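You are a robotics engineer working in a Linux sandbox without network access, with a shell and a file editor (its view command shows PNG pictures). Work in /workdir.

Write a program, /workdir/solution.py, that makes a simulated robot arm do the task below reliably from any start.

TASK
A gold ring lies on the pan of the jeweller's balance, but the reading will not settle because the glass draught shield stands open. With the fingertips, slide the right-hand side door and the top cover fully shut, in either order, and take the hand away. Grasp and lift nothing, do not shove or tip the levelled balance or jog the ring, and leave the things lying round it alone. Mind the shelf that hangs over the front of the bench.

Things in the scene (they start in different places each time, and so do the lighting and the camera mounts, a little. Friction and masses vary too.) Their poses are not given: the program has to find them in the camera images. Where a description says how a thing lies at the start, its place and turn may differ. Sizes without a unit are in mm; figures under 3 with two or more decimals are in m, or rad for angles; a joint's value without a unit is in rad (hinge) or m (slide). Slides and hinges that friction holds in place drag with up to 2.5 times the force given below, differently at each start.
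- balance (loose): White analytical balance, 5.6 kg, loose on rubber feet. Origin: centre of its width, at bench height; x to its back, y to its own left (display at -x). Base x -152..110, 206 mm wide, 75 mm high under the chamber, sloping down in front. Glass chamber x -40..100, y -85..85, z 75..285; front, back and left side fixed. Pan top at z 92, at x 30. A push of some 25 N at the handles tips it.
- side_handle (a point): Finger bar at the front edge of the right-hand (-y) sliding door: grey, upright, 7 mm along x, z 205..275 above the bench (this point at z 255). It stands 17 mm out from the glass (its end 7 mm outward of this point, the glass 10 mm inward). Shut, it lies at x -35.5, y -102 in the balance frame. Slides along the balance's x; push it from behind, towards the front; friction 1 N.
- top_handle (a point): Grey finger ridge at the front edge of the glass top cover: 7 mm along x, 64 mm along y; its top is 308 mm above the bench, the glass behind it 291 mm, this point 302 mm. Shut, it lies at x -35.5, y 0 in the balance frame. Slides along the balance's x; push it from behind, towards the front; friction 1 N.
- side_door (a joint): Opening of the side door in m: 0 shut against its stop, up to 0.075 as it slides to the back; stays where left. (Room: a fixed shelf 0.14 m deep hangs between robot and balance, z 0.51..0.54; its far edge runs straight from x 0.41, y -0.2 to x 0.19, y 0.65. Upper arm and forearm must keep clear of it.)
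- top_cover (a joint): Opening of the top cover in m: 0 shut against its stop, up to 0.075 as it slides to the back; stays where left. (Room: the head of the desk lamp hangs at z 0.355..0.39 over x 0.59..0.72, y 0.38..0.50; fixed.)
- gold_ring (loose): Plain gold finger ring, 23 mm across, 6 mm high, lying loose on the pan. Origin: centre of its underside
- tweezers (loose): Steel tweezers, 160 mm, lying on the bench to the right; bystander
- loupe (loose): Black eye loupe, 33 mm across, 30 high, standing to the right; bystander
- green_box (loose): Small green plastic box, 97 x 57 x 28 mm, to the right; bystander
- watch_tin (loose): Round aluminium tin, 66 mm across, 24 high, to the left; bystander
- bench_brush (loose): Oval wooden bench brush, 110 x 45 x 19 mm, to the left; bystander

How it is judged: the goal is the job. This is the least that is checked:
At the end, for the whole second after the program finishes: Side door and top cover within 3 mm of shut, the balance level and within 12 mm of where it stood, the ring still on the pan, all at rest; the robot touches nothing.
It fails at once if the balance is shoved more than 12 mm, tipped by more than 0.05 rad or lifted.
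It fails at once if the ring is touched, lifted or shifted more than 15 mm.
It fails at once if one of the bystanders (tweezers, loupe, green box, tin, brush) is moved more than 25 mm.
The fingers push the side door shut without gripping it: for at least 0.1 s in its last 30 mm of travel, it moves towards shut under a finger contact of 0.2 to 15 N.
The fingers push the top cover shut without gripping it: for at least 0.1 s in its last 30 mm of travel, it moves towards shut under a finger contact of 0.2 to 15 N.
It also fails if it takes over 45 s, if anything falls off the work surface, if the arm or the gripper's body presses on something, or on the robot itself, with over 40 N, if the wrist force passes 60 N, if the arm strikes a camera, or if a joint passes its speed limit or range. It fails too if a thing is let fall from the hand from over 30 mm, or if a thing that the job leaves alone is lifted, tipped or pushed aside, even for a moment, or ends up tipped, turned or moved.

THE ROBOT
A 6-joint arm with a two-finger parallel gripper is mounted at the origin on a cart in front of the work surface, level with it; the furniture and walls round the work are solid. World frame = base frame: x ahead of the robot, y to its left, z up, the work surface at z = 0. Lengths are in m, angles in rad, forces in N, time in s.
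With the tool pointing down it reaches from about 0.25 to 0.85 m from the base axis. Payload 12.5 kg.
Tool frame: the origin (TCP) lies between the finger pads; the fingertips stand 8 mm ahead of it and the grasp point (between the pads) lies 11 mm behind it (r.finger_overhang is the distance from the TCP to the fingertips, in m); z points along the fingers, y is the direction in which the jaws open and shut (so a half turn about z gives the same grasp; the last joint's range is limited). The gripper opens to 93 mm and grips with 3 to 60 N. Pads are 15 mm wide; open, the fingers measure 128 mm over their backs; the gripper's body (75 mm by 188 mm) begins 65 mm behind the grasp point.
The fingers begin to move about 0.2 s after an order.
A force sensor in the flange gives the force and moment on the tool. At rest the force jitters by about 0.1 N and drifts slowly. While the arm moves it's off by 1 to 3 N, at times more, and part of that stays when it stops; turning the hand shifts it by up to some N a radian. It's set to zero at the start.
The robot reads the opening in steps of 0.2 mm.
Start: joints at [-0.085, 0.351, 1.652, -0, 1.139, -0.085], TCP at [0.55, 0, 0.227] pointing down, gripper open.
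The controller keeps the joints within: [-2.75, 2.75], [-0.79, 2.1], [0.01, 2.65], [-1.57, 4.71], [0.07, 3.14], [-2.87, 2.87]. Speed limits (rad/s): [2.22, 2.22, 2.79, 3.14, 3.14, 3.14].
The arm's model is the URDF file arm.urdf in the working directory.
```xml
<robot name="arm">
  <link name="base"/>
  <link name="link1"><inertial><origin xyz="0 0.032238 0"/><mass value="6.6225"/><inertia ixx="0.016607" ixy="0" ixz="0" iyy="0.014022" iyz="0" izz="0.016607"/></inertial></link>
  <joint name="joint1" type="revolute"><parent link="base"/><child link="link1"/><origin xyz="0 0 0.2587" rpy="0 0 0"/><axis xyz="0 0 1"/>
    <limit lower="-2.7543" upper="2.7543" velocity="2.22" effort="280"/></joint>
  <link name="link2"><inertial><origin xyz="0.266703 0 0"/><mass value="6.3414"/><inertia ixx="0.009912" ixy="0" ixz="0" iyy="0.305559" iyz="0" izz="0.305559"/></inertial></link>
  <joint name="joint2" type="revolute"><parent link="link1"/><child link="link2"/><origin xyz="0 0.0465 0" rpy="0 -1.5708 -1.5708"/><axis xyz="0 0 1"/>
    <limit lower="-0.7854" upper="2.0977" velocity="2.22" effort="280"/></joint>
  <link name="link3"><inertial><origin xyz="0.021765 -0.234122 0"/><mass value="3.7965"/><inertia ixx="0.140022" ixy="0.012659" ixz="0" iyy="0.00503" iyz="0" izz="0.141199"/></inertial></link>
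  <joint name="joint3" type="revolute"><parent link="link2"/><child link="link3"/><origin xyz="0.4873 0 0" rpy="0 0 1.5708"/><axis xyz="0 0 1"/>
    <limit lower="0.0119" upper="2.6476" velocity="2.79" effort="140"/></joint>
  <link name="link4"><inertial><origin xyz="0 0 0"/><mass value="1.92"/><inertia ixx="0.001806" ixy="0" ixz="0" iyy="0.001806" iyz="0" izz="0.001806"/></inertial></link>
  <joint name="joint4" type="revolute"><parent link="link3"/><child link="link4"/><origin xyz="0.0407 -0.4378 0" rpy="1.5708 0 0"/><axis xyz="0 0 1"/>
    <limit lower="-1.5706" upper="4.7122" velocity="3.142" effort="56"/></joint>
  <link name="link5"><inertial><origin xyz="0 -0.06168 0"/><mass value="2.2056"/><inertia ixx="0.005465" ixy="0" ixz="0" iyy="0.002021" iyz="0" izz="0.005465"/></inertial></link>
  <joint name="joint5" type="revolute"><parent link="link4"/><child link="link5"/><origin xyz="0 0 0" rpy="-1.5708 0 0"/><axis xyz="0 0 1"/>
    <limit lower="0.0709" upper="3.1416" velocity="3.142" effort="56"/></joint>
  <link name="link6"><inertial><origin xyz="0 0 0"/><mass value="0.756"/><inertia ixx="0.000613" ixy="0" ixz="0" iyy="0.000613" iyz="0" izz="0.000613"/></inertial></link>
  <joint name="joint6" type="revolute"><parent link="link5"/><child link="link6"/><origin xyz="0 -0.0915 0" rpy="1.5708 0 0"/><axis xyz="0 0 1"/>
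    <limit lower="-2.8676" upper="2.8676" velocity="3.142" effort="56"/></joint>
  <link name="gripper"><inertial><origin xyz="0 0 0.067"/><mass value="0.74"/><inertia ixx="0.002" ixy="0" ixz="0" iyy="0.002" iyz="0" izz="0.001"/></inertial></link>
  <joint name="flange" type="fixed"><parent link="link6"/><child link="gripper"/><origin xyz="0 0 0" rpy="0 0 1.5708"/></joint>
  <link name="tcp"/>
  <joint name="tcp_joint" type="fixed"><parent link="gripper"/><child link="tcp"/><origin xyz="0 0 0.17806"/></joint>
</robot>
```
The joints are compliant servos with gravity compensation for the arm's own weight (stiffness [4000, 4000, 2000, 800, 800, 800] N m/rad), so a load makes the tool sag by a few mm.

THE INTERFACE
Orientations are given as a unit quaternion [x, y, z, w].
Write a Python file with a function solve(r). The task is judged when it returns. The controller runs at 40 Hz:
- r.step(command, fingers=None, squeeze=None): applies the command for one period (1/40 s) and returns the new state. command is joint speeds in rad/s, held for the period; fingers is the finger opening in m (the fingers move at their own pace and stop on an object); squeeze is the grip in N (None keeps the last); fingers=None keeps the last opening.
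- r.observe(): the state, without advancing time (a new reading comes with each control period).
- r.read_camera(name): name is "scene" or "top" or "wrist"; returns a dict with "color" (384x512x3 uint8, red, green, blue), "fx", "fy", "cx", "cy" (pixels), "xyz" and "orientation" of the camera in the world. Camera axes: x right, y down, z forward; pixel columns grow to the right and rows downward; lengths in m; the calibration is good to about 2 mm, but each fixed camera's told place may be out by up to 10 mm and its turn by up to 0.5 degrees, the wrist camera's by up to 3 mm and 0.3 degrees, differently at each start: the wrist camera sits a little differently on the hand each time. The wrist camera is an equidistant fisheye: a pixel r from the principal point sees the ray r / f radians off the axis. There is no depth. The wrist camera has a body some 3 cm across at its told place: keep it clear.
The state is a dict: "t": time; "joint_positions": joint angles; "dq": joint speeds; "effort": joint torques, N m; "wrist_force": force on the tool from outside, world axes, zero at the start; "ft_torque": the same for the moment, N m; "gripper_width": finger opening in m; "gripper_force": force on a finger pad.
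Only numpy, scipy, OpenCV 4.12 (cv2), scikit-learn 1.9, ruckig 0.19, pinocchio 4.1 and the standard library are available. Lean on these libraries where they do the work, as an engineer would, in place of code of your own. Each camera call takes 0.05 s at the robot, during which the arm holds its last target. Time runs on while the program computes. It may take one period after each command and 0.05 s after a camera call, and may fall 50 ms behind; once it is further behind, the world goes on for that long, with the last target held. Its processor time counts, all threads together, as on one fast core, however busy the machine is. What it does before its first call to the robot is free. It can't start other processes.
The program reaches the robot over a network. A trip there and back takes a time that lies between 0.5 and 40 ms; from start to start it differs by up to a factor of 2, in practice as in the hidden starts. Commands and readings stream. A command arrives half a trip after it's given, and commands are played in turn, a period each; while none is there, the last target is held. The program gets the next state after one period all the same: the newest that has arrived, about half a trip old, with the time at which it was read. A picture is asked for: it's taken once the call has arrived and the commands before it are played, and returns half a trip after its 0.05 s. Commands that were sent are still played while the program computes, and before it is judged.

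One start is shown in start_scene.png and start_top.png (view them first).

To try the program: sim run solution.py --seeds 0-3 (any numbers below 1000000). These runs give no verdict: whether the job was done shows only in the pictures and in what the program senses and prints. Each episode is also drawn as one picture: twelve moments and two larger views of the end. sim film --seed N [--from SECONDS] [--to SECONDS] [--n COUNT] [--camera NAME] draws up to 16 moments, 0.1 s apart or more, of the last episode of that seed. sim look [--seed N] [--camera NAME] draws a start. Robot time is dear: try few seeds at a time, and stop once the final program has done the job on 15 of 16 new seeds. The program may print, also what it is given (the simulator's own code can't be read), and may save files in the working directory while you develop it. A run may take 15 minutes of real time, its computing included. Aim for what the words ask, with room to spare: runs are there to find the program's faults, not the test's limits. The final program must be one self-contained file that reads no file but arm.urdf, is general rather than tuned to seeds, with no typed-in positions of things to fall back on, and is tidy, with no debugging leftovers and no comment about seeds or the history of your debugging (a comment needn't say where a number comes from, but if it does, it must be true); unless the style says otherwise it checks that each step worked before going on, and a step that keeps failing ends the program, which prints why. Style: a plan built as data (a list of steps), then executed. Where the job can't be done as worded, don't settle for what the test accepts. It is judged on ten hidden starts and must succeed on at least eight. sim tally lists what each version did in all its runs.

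```bash
cd /workdir; ls -la; sim --help; nproc
```

View /workdir/start_scene.png

View /workdir/start_top.png

```text
total 700
drwxr-xr-x  3 agent agent   4096 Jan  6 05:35 .
drwxr-xr-x 23 root  root    4096 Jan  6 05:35 ..
-rw-r--r--  1 agent agent   2912 Jan  1  1970 arm.urdf
drwxr-xr-x  2 agent agent   4096 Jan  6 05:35 pics
-rw-r--r--  1 agent agent 353235 Jan  1  1970 start_scene.png
-rw-r--r--  1 agent agent 340442 Jan  1  1970 start_top.png
usage: sim [-h] {run,look,film,tally} ...

positional arguments:
  {run,look,film,tally}

options:
  -h, --help            show this help message and exit
4
```

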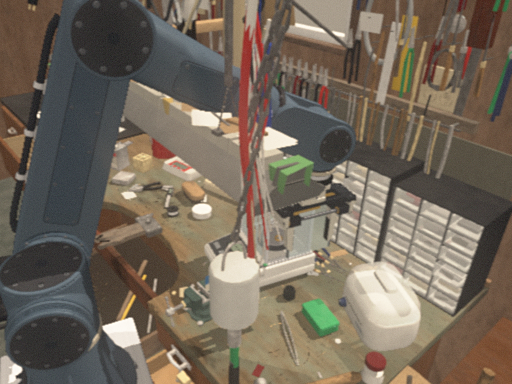

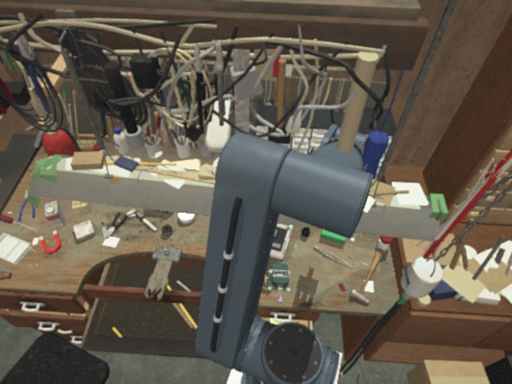

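```bash
cd /workdir; for c in run look film tally; do sim $c --help; done; sim look --seed 0 --camera wrist; sim look --seed 1; ls pics; python3 -c "import matplotlib; print(matplotlib.__version__)"; python3 --version
```

```text
usage: sim run [-h] [--seeds SEEDS] [--film] program

positional arguments:
  program

options:
  -h, --help     show this help message and exit
  --seeds SEEDS
  --film
usage: sim look [-h] [--seed SEED] [--camera CAMERA]

options:
  -h, --help       show this help message and exit
  --seed SEED
  --camera CAMERA
usage: sim film [-h] [--seed SEED] [--from START] [--to STOP] [--n N]
                [--camera CAMERA]

options:
  -h, --help       show this help message and exit
  --seed SEED
  --from START
  --to STOP
  --n N
  --camera CAMERA
usage: sim tally [-h] [program]

positional arguments:
  program

options:
  -h, --help  show this help message and exit
picture: /workdir/pics/look_1.png
picture: /workdir/pics/look_2.png
look_1.png
look_2.png
Python 3.13.15
Traceback (most recent call last):
  File "<string>", line 1, in <module>
    import matplotlib; print(matplotlib.__version__)
    ^^^^^^^^^^^^^^^^^
ModuleNotFoundError: No module named 'matplotlib'
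```

View /workdir/pics/look_1.png

View /workdir/pics/look_2.png

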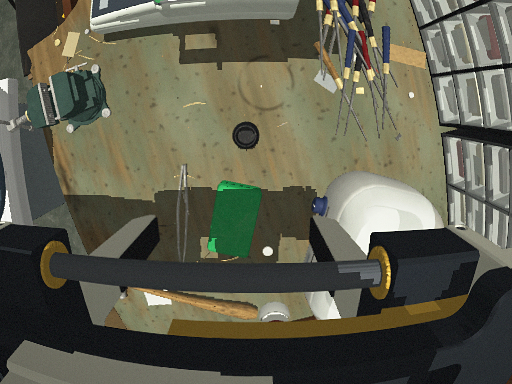

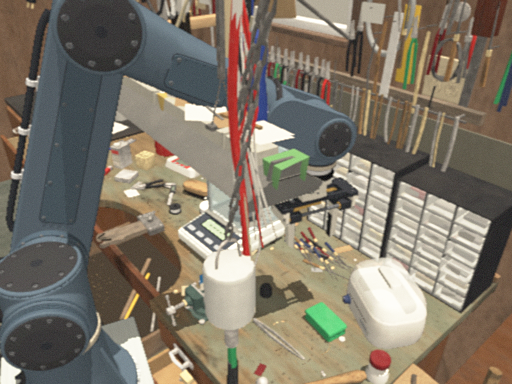

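```bash
cd /workdir; mkdir -p dev; cat > dev/probe.py <<'E'
import numpy as np, cv2, pickle, time
def solve(r):
    s=r.observe(); print(s); print([a for a in dir(r) if not a.startswith('_')], r.finger_overhang)
    d={}
    for n in ("scene","top","wrist"):
        c=r.read_camera(n); d[n]=c
        print(n,{k:v for k,v in c.items() if k!='color'})
    d['s']=s
    pickle.dump(d,open('dev/probe_%d.pkl'%int(time.time()*1000),'wb'))
E
sim run dev/probe.py --seeds 0-1; ls dev pics; cat arm.urdf | head -5
```

```text
seed 0: ran (1.46 s)
  peaks (forces smoothed over 0.04 s; joint_speed as a share of its limit): {'wrist_N': 0.03, 'joint_speed': 0.0}
  printed:
    {'t': 0.0, 'joint_positions': array([-8.46012343e-02,  3.51233989e-01,  1.65242291e+00, -4.41286251e-06,
            1.13909790e+00, -8.46030113e-02]), 'dq': array([ 0.00019968, -0.00036657, -0.00061001, -0.00020714, -0.00094427,
           -0.00013705]), 'effort': array([ 1.40826190e-02, -4.96908811e+01, -2.85213916e+01,  5.36194582e-02,
            2.28038368e-02,  6.03501892e-03]), 'wrist_force': array([0., 0., 0.]), 'ft_torque': array([-5.34848325e-05, -7.52548680e-04,  4.55224523e-04]), 'gripper_force': 0.0, 'gripper_width': 0.093041}
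    ['MotionError', 'finger_overhang', 'observe', 'read_camera', 'step'] 0.008
    scene {'fx': 444.3829517228225, 'fy': 444.3829517228225, 'cx': 251.94851228126794, 'cy': 192.44971109291015, 'xyz': array([ 0.07721577, -0.71016861,  0.83316136]), 'orientation': array([ 0.84778104, -0.19273965,  0.09240332, -0.48536622])}
    top {'fx': 372.00565732420387, 'fy': 372.00565732420387, 'cx': 252.67593863338402, 'cy': 193.70567003799147, 'xyz': array([-0.23553838,  0.03379   ,  1.21755351]), 'orientation': array([ 0.77017893, -0.54601893,  0.19186078, -0.26809922])}
    wrist {'fx': 297.3186396354542, 'fy': 297.3186396354542, 'cx': 256.42827269107875, 'cy': 185.52947548043105, 'xyz': array([0.56460153, 0.0670766 , 0.38459622]), 'orientation': array([ 9.92460646e-01, -3.39344936e-05, -6.85176894e-04,  1.22561807e-01])}
seed 1: ran (1.46 s)
  peaks (forces smoothed over 0.04 s; joint_speed as a share of its limit): {'wrist_N': 0.03, 'joint_speed': 0.0}
  printed:
    {'t': 0.0, 'joint_positions': array([-8.45997385e-02,  3.51235360e-01,  1.65242082e+00, -5.90181194e-06,
            1.13909833e+00, -8.45990547e-02]), 'dq': array([-3.52795553e-04,  2.28893496e-05, -4.92172979e-04,  9.21159895e-05,
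            5.93103825e-04,  5.60050243e-04]), 'effort': array([ 1.74460161e-02, -4.97112196e+01, -2.85137152e+01,  5.59228102e-02,
            3.99429601e-02,  1.42744221e-02]), 'wrist_force': array([0., 0., 0.]), 'ft_torque': array([0.00872247, 0.00581464, 0.00328672]), 'gripper_force': 0.0, 'gripper_width': 0.093041}
    ['MotionError', 'finger_overhang', 'observe', 'read_camera', 'step'] 0.008
    scene {'fx': 444.3829517228225, 'fy': 444.3829517228225, 'cx': 251.94851228126794, 'cy': 192.44971109291015, 'xyz': array([ 0.09511734, -0.69061538,  0.83199966]), 'orientation': array([ 0.8496109 , -0.1848969 ,  0.10381835, -0.48290392])}
    top {'fx': 372.00565732420387, 'fy': 372.00565732420387, 'cx': 252.67593863338402, 'cy': 193.70567003799147, 'xyz': array([-0.24070926,  0.02460935,  1.20989378]), 'orientation': array([ 0.76695421, -0.55600003,  0.18018901, -0.26490967])}
    wrist {'fx': 297.3186396354542, 'fy': 297.3186396354542, 'cx': 256.42827269107875, 'cy': 185.52947548043105, 'xyz': array([0.56460287, 0.06707646, 0.38459833]), 'orientation': array([ 9.92460647e-01, -3.38594254e-05, -6.85142704e-04,  1.22561794e-01])}
2 run
dev:
probe.py
probe_1799213795078.pkl
probe_1799213795541.pkl

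pics:
look_1.png
look_2.png
<robot name="arm">
  <link name="base"/>
  <link name="link1"><inertial><origin xyz="0 0.032238 0"/><mass value="6.6225"/><inertia ixx="0.016607" ixy="0" ixz="0" iyy="0.014022" iyz="0" izz="0.016607"/></inertial></link>
  <joint name="joint1" type="revolute"><parent link="base"/><child link="link1"/><origin xyz="0 0 0.2587" rpy="0 0 0"/><axis xyz="0 0 1"/>
    <limit lower="-2.7543" upper="2.7543" velocity="2.22" effort="280"/></joint>
```

```bash
cd /workdir; for s in 2 3 4 5 6 7; do sim look --seed $s; done; sim look --seed 2 --camera top;  python3 -c "
import cv2,numpy as np
im=[cv2.imread('pics/look_%d.png'%i) for i in range(3,9)]
print(im[0].shape)
im=[cv2.resize(i[120:360,130:430],None,fx=2,fy=2,interpolation=cv2.INTER_CUBIC) for i in im]
cv2.imwrite('dev/m.png',np.vstack([np.hstack(im[:3]),np.hstack(im[3:])]))
cv2.imwrite('dev/m2.png',np.hstack([cv2.resize(cv2.imread(f),None,fx=2,fy=2,interpolation=cv2.INTER_CUBIC) for f in ['start_scene.png','pics/look_9.png']]))
"
```

View /workdir/dev/m.png

View /workdir/dev/m2.png

```text
picture: /workdir/pics/look_3.png
picture: /workdir/pics/look_4.png
picture: /workdir/pics/look_5.png
picture: /workdir/pics/look_6.png
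picture: /workdir/pics/look_7.png
picture: /workdir/pics/look_8.png
picture: /workdir/pics/look_9.png
(384, 512, 3)
```

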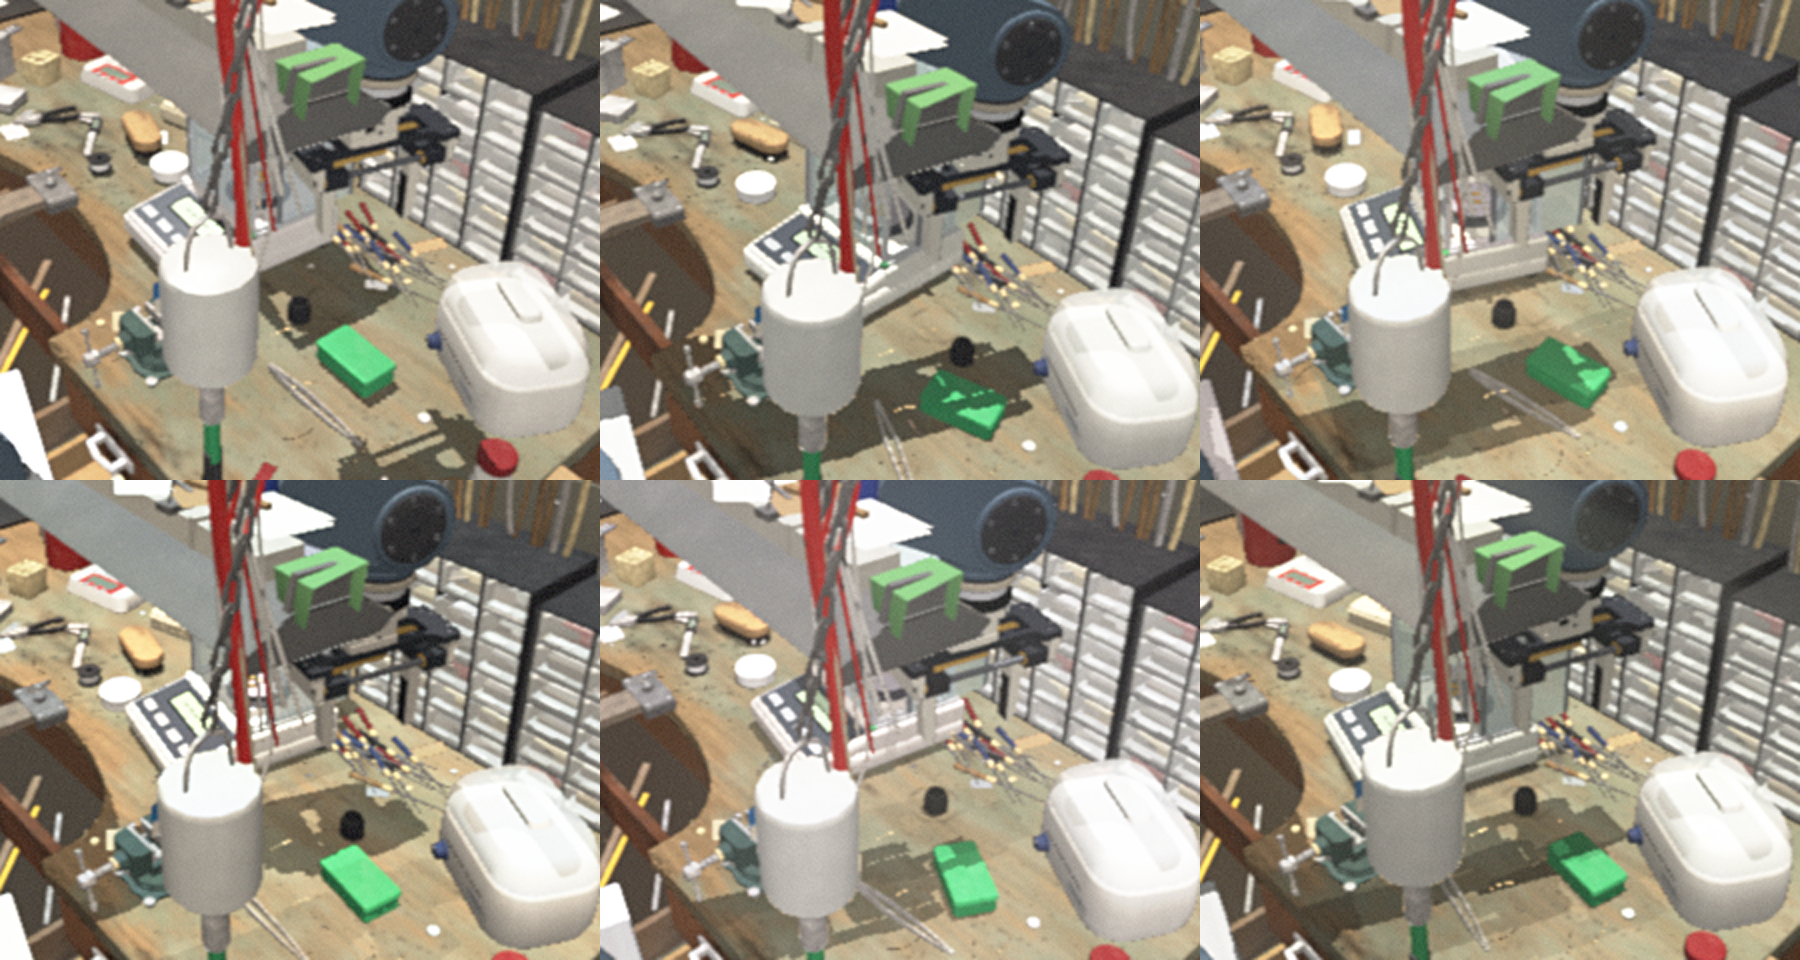

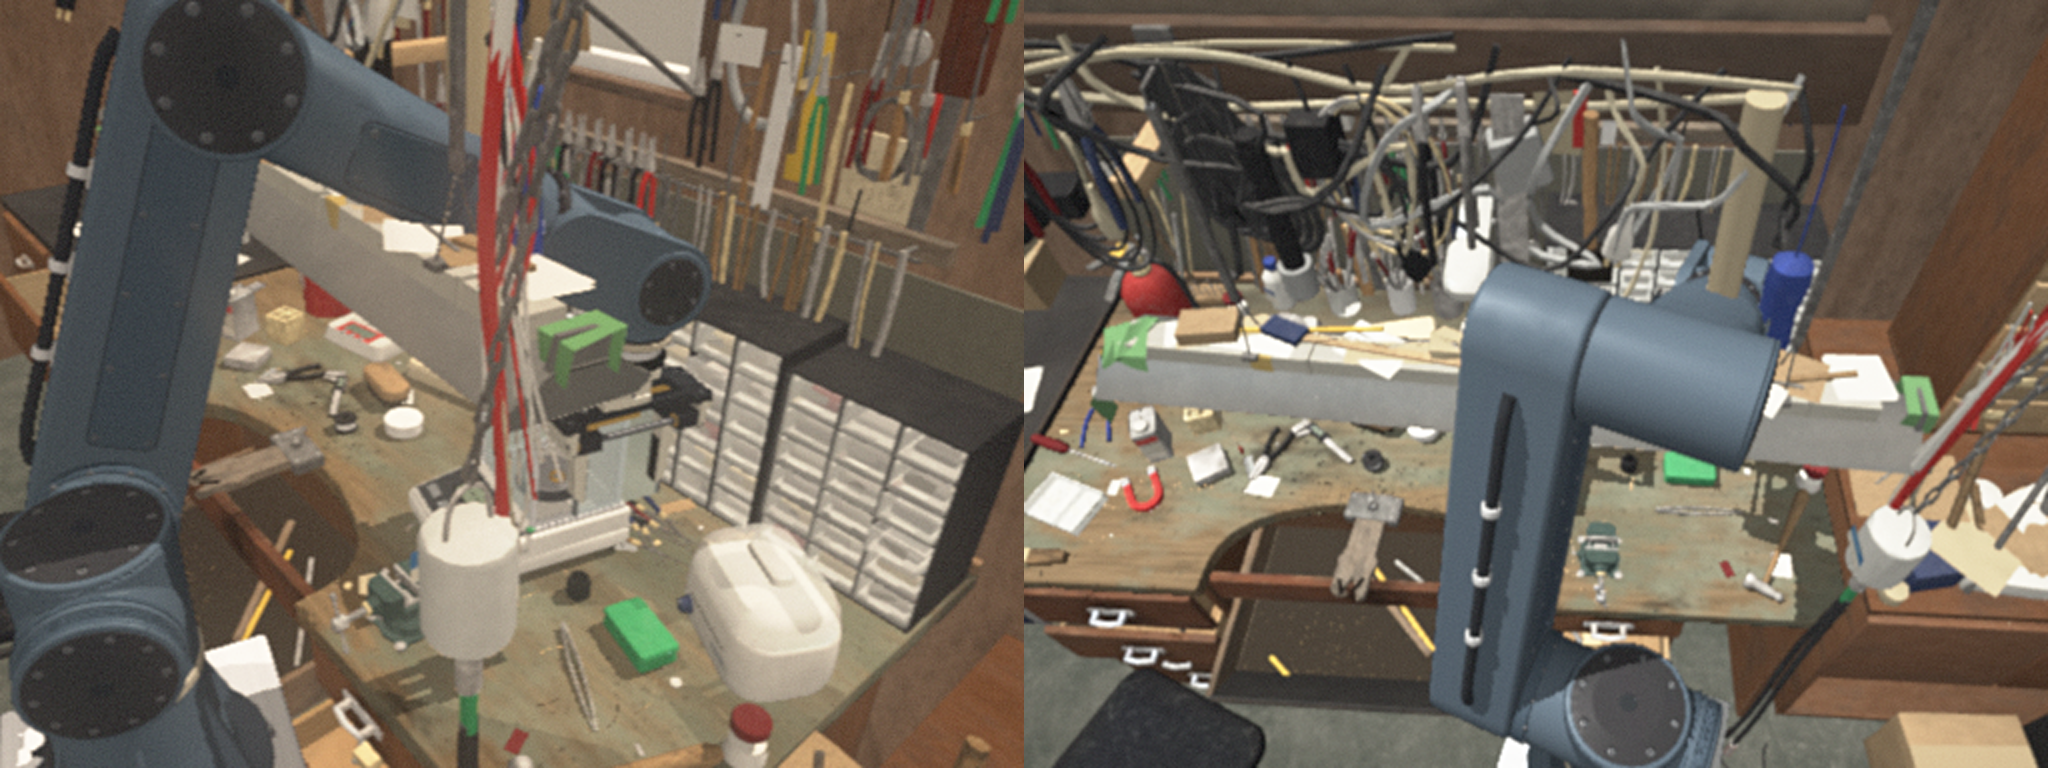

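```bash
cd /workdir; cat > dev/kin.py <<'E'
import numpy as np, pinocchio as pin
from scipy.spatial.transform import Rotation as Rot
np.set_printoptions(precision=4,suppress=True,linewidth=160)
M=pin.buildModelFromUrdf('arm.urdf'); D=M.createData(); F=M.getFrameId('tcp')
Q0=np.array([-0.0846,0.35123,1.65242,0,1.1391,-0.0846])
def fk(q):
    pin.framesForwardKinematics(M,D,q); return D.oMf[F].copy()
def ik(T,q):
    q=q.copy()
    for i in range(100):
        e=pin.log6(fk(q).actInv(T)).vector
        if np.abs(e).max()<1e-7: break
        J=pin.computeFrameJacobian(M,D,q,F)
        dq=J.T@np.linalg.solve(J@J.T+1e-6*np.eye(6),e)
        q+=dq*min(1,0.3/np.abs(dq).max())
    return q
A=np.array([.41,-.2]);B=np.array([.19,.65]);u=(B-A)/np.linalg.norm(B-A);n=np.array([u[1],-u[0]])
def sd(P):
    d=(P[:,:2]-A)@n
    return np.hypot(np.maximum(0,np.maximum(d,-.14-d)),np.maximum(0,np.maximum(P[:,2]-.54,.51-P[:,2])))
def clear(q):
    fk(q); s=np.linspace(0,1,60)[:,None]
    sh=D.oMi[2].translation; el=D.oMi[3].translation; f0=D.oMi[3].act(np.array([.0407,0,0])); w=D.oMi[4].translation
    return np.array([sd(sh+s*(el-sh)).min(), sd(f0+s*(w-f0)).min(), sd(w[None]).min()])
if __name__=='__main__':
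    T=fk(Q0); print(T); [print(D.oMi[i].translation) for i in range(1,7)]; print(clear(Q0))
    C=pin.SE3(Rot.from_quat([9.92460646e-01, -3.39344936e-05, -6.85176894e-04,  1.22561807e-01]).as_matrix(),np.array([0.56460153, 0.0670766 , 0.38459622]))
    print(T.actInv(C))
    for p in [(.55,0,.3),(.55,0,.4),(.5,.1,.4),(.45,.15,.4),(.45,.25,.4),(.45,.13,.25),(.42,.13,.25),(.5,.13,.25),(.42,.25,.3),(.4,.2,.45)]:
        q=ik(pin.SE3(T.rotation,np.array(p)),Q0); print(p,q,clear(q))
E
python3 dev/kin.py
```

```text
  R =
 7.39895e-06     0.999999  -0.00115749
           1 -7.29387e-06  9.07892e-05
 9.07807e-05  -0.00115749    -0.999999
  p =    0.549664 5.12695e-05    0.226102

[0.     0.     0.2587]
[0.0039 0.0463 0.2587]
[0.171  0.0322 0.7163]
[0.55   0.     0.4957]
[0.55   0.     0.4957]
[0.5499 0.     0.4042]
[0.089  0.0419 0.1862]
  R =
-0.000228034    -0.969935    -0.243364
           1 -0.000173918 -0.000243852
 0.000194195    -0.243364     0.969935
  p = 0.0670398 0.0147535 -0.158505

(0.55, 0, 0.3) [-0.0846  0.2861  1.5563 -0.      1.3004 -0.0846] [0.1092 0.081  0.1883]
(0.55, 0, 0.4) [-0.0846  0.2345  1.3877 -0.      1.5206 -0.0846] [0.1249 0.1395 0.2266]
(0.5, 0.1, 0.4) [0.106  0.1527 1.487  0.0002 1.503  0.1059] [0.1554 0.1406 0.2079]
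(0.45, 0.15, 0.4) [0.2234 0.0803 1.5689 0.0004 1.4935 0.2233] [0.1822 0.1391 0.1812]
(0.45, 0.25, 0.4) [0.4164 0.1625 1.4755 0.0006 1.5046 0.4163] [0.1667 0.1396 0.1996]
(0.45, 0.13, 0.25) [0.1816 0.1755 1.8238 0.0003 1.1434 0.1815] [0.1514 0.0321 0.1217]
(0.42, 0.13, 0.25) [0.194  0.1203 1.8895 0.0004 1.1329 0.1939] [0.1689 0.0213 0.0927]
(0.5, 0.13, 0.25) [0.1641 0.2661 1.7081 0.0003 1.1685 0.164 ] [0.1219 0.0482 0.1701]
(0.42, 0.25, 0.3) [0.4413 0.1673 1.7068 0.0006 1.2684 0.4411] [0.1665 0.0654 0.1262]
(0.4, 0.2, 0.45) [0.3592 0.0127 1.5255 0.0005 1.6045 0.3592] [0.2082 0.1719 0.2012]
```

```bash
cd /workdir; cat > dev/explore.py <<'E'
import numpy as np, pinocchio as pin, pickle, time, cv2
from scipy.spatial.transform import Rotation as Rot
M=pin.buildModelFromUrdf('arm.urdf'); D=M.createData(); F=M.getFrameId('tcp')
def fk(q):
    pin.framesForwardKinematics(M,D,q); return D.oMf[F].copy()
def ik(T,q):
    q=q.copy()
    for i in range(100):
        e=pin.log6(fk(q).actInv(T)).vector
        if np.abs(e).max()<1e-7: break
        J=pin.computeFrameJacobian(M,D,q,F)
        dq=J.T@np.linalg.solve(J@J.T+1e-6*np.eye(6),e)
        q+=dq*min(1,0.3/np.abs(dq).max())
    return q
R0=np.array([[0,1,0],[1,0,0],[0,0,-1.]])
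def pose(p,rx=0,ry=0,rz=0):
    return pin.SE3(Rot.from_euler('xyz',[rx,ry,rz],degrees=True).as_matrix()@R0,np.array(p,float))
VIEWS=[pose((.55,0,.33),20),pose((.52,.08,.40),35),pose((.50,.17,.42),25),pose((.50,.26,.44),10),pose((.47,.26,.42),0,-10,90),pose((.56,.24,.42),10,10,-60),pose((.52,.12,.38),40,10)]
def solve(r):
    s=r.observe(); q=s['joint_positions'].copy(); out=[]
    for T in VIEWS:
        q1=ik(T,q); n=int(40*max(1.0,np.abs(q1-q).max()/0.7)); q0=q.copy(); fm=0
        for i in range(1,n+1):
            u=i/n; u=u**3*(10-15*u+6*u*u); qn=q0+u*(q1-q0)
            s=r.step((qn-q)*40,fingers=0.0); q=qn; fm=max(fm,np.linalg.norm(s['wrist_force']))
            if fm>20: print('abort'); return
        for i in range(8): s=r.step(np.zeros(6))
        c=r.read_camera('wrist'); c['q']=s['joint_positions']; c['qc']=q.copy()
        c['scene']=r.read_camera('scene'); out.append(c)
        print(round(s['t'],2),round(fm,2),s['wrist_force'].round(2),(s['joint_positions']-q).round(4),s['gripper_width'])
    pickle.dump(out,open('dev/ex_%d.pkl'%int(time.time()*1000),'wb'))
E
cat > dev/chk.py <<'E'
import sys; sys.path.insert(0,'dev')
from kin import *
import explore
q=Q0
for T in explore.VIEWS:
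    q=ik(T,q); print(q,clear(q),T.act(np.array([.067,.0148,-.1585])))
E
python3 dev/chk.py
```

```text
[-0.2496  0.2907  1.5168  0.3412  1.4321 -0.3139] [0.107  0.0849 0.1682] [0.5648 0.0087 0.5019]
[-0.2311  0.2044  1.5385  0.5924  1.56   -0.287 ] [0.1314 0.1059 0.1598] [0.5348 0.044  0.5683]
[ 0.0191  0.1402  1.5138  0.4379  1.4874 -0.0179] [0.156  0.1368 0.1958] [0.5148 0.1637 0.592 ]
[0.3174 0.2127 1.3327 0.1658 1.5417 0.3171] [0.1458 0.157  0.2524] [0.5148 0.2985 0.6077]
[ 0.3356  0.1601  1.4418  0.1654  1.4829 -1.245 ] [0.1633 0.1505 0.2174] [0.403  0.2471 0.5787]
[0.2332 0.2731 1.311  0.2171 1.4401 1.28  ] [0.1225 0.1444 0.2638] [0.6152 0.2214 0.5826]
[-0.1789  0.2921  1.5148  0.6561  1.6328 -0.1751] [0.1066 0.0875 0.1832] [0.5631 0.0694 0.5394]
```

```bash
cd /workdir; sim run dev/explore.py --seeds 0; cat > dev/mont.py <<'E'
import sys,pickle,cv2,numpy as np,glob
f=sorted(glob.glob('dev/ex_*.pkl'))[int(sys.argv[1])]
o=pickle.load(open(f,'rb'))
im=[cv2.resize(c['color'][...,::-1],None,fx=1.5,fy=1.5,interpolation=cv2.INTER_CUBIC) for c in o]
while len(im)%3: im.append(cv2.resize(o[-len(im)%3]['scene']['color'][...,::-1],None,fx=1.5,fy=1.5))
cv2.imwrite('dev/m.png',np.vstack([np.hstack(im[i:i+3]) for i in range(0,len(im),3)]))
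E
python3 dev/mont.py -1
```

View /workdir/dev/m.png

```text
seed 0: stopped at 0.45 s: the arm or the gripper's body pressed on something with over 40 N (arm upper on hanging_fixture_c10) (0.45 s)
  peaks (forces smoothed over 0.04 s; joint_speed as a share of its limit): {'wrist_N': 1.05, 'joint_speed': 0.2}
1 run
Traceback (most recent call last):
  File "/workdir/dev/mont.py", line 2, in <module>
    f=sorted(glob.glob('dev/ex_*.pkl'))[int(sys.argv[1])]
      ~~~~~~~~~~~~~~~~~~~~~~~~~~~~~~~~~^^^^^^^^^^^^^^^^^^
IndexError: list index out of range
```

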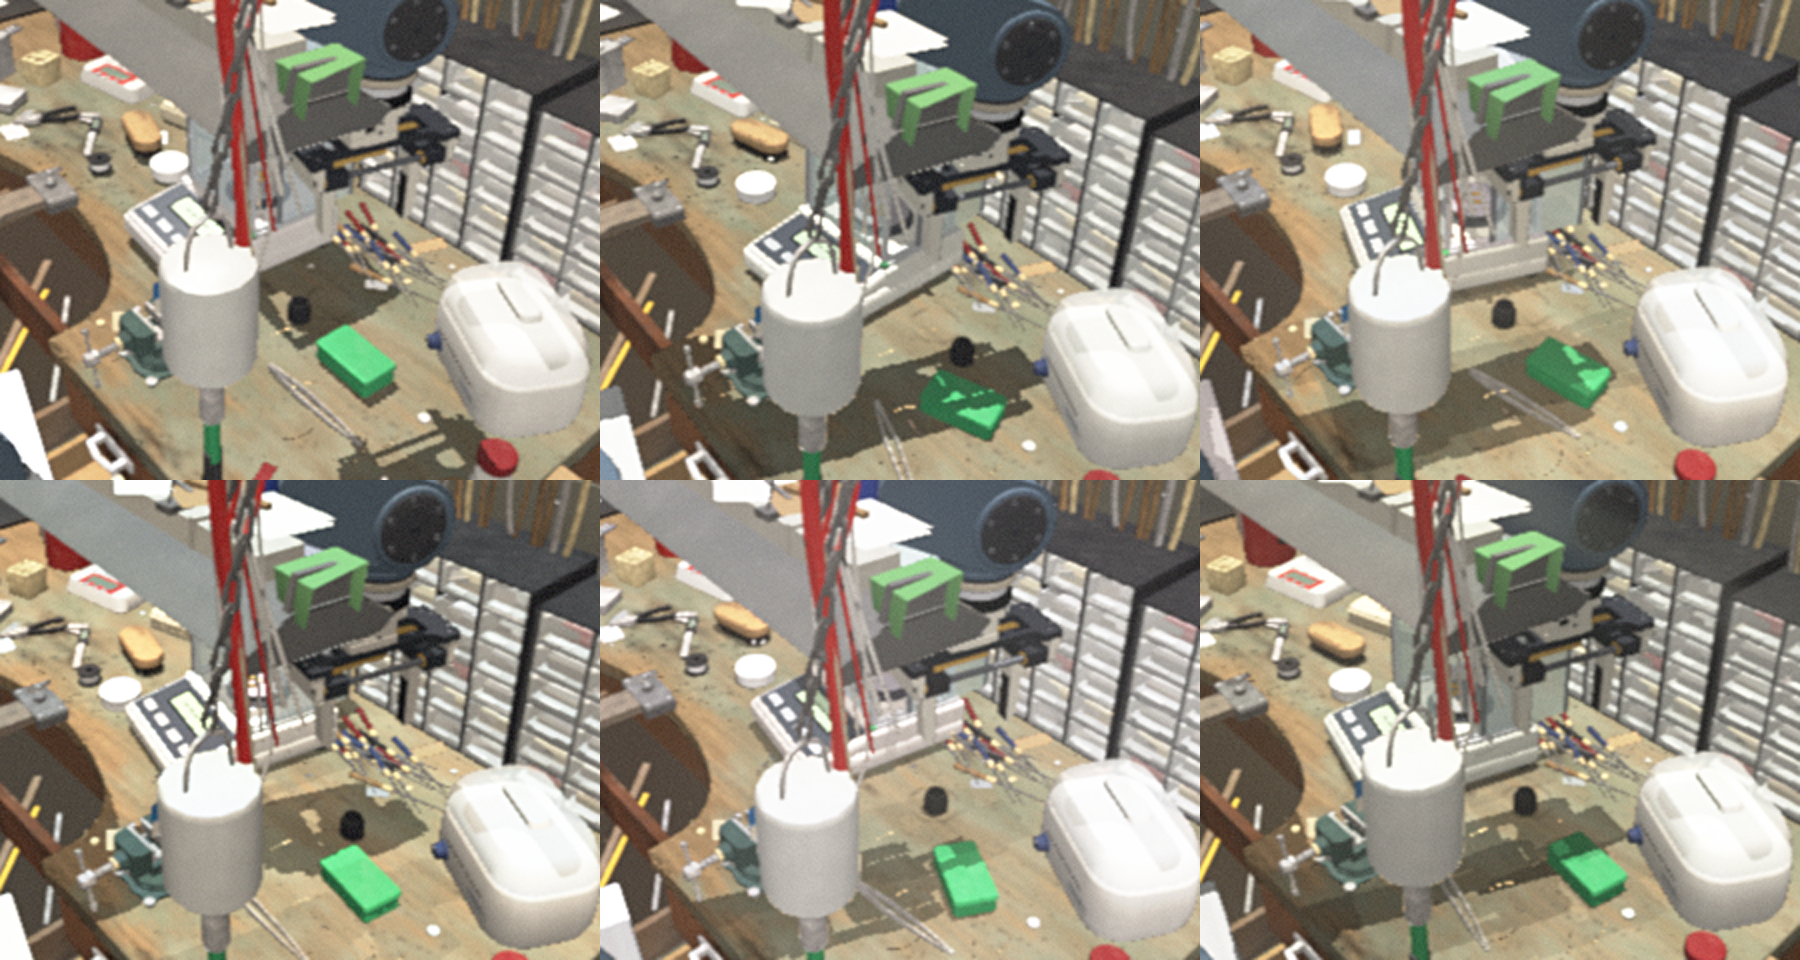

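```bash
cd /workdir; ls pics; sim film --seed 0 --n 4 --camera top; sim film --seed 0 --n 4
```

```text
look_1.png
look_2.png
look_3.png
look_4.png
look_5.png
look_6.png
look_7.png
look_8.png
look_9.png
picture: /workdir/pics/part_0_0.png
picture: /workdir/pics/part_1_0.png
```

View /workdir/pics/part_0_0.png

View /workdir/pics/part_1_0.png

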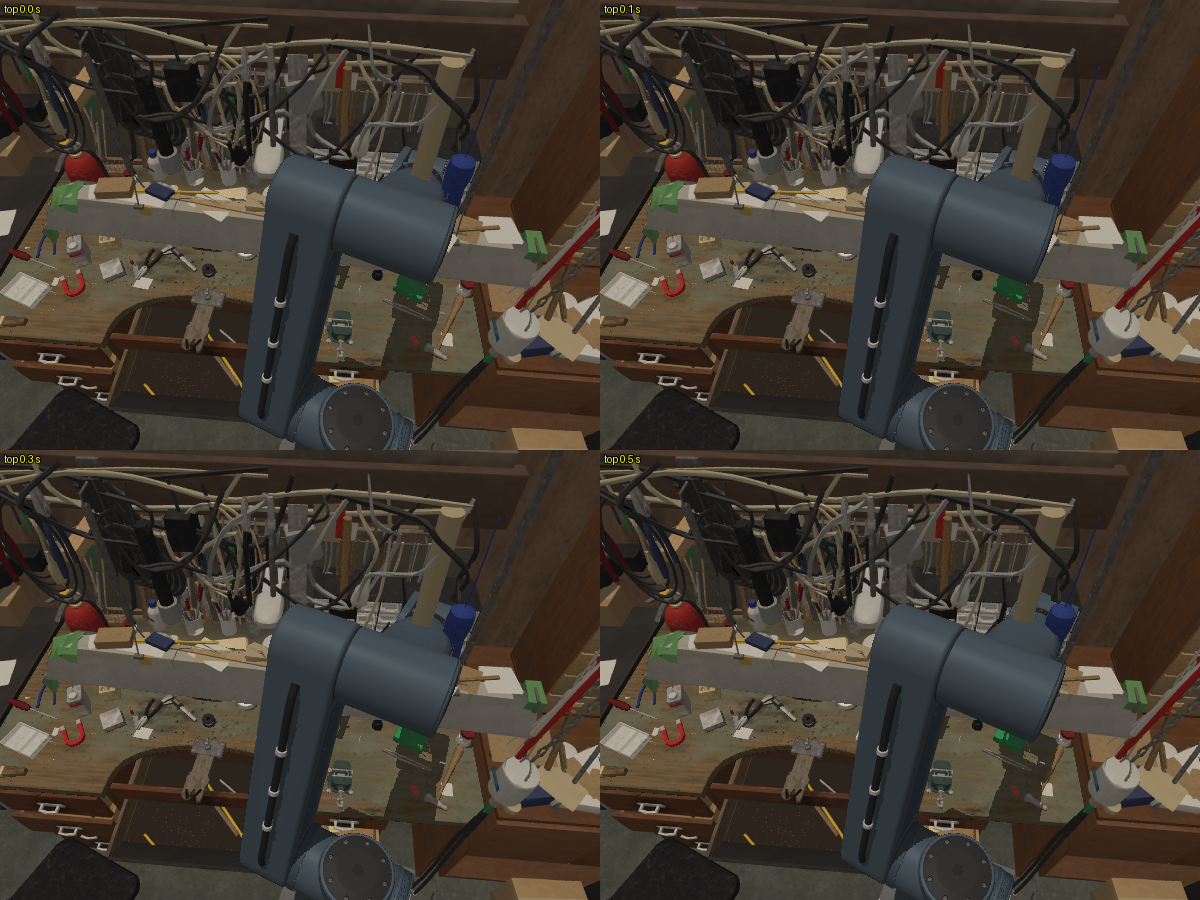

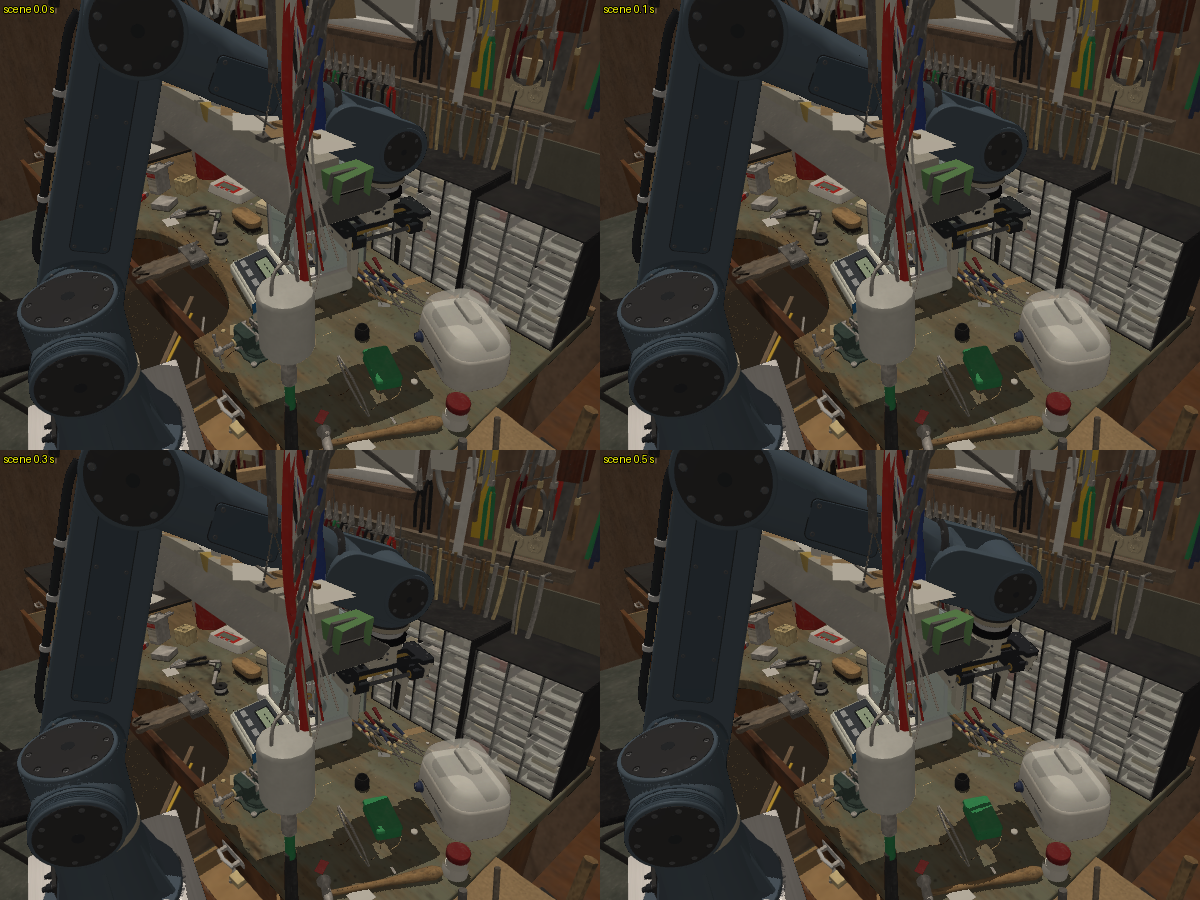

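```bash
cd /workdir; cat > dev/ov.py <<'E'
import sys; sys.path.insert(0,'dev')
from kin import *
import pickle,glob,cv2
d=pickle.load(open(sorted(glob.glob('dev/probe_*.pkl'))[0],'rb'))
def proj(c,P):
    p=(np.atleast_2d(P)-c['xyz'])@Rot.from_quat(c['orientation']).as_matrix()
    return np.c_[c['fx']*p[:,0]/p[:,2]+c['cx'],c['fy']*p[:,1]/p[:,2]+c['cy']]
S=3
for nm in('scene','top'):
    c=d[nm]; im=cv2.resize(c['color'][...,::-1],None,fx=S,fy=S,interpolation=cv2.INTER_CUBIC)
    def line(a,b,col):
        p=((proj(c,np.array([a,b]))+.5)*S).astype(int); cv2.line(im,tuple(p[0]),tuple(p[1]),col,1,cv2.LINE_AA)
    for z in(.51,.54):
        for o in(0,-.14): line([*(A+o*n),z],[*(B+o*n),z],(0,255,255))
    for y in np.arange(-.2,.66,.1):
        P=A+(B-A)*(y+.2)/.85; line([*P,.54],[*(P-.14*n),.54],(0,255,0)); p=((proj(c,[*P,.54])[0])*S).astype(int); cv2.putText(im,'%.1f'%y,tuple(p),0,.5,(0,0,255),2)
    fk(Q0); 
    for i in range(1,6): line(D.oMi[i].translation,D.oMi[i+1].translation,(255,0,255))
    cv2.imwrite('dev/%s.png'%nm,im)
E
python3 dev/ov.py
```

View /workdir/dev/scene.png

View /workdir/dev/top.png

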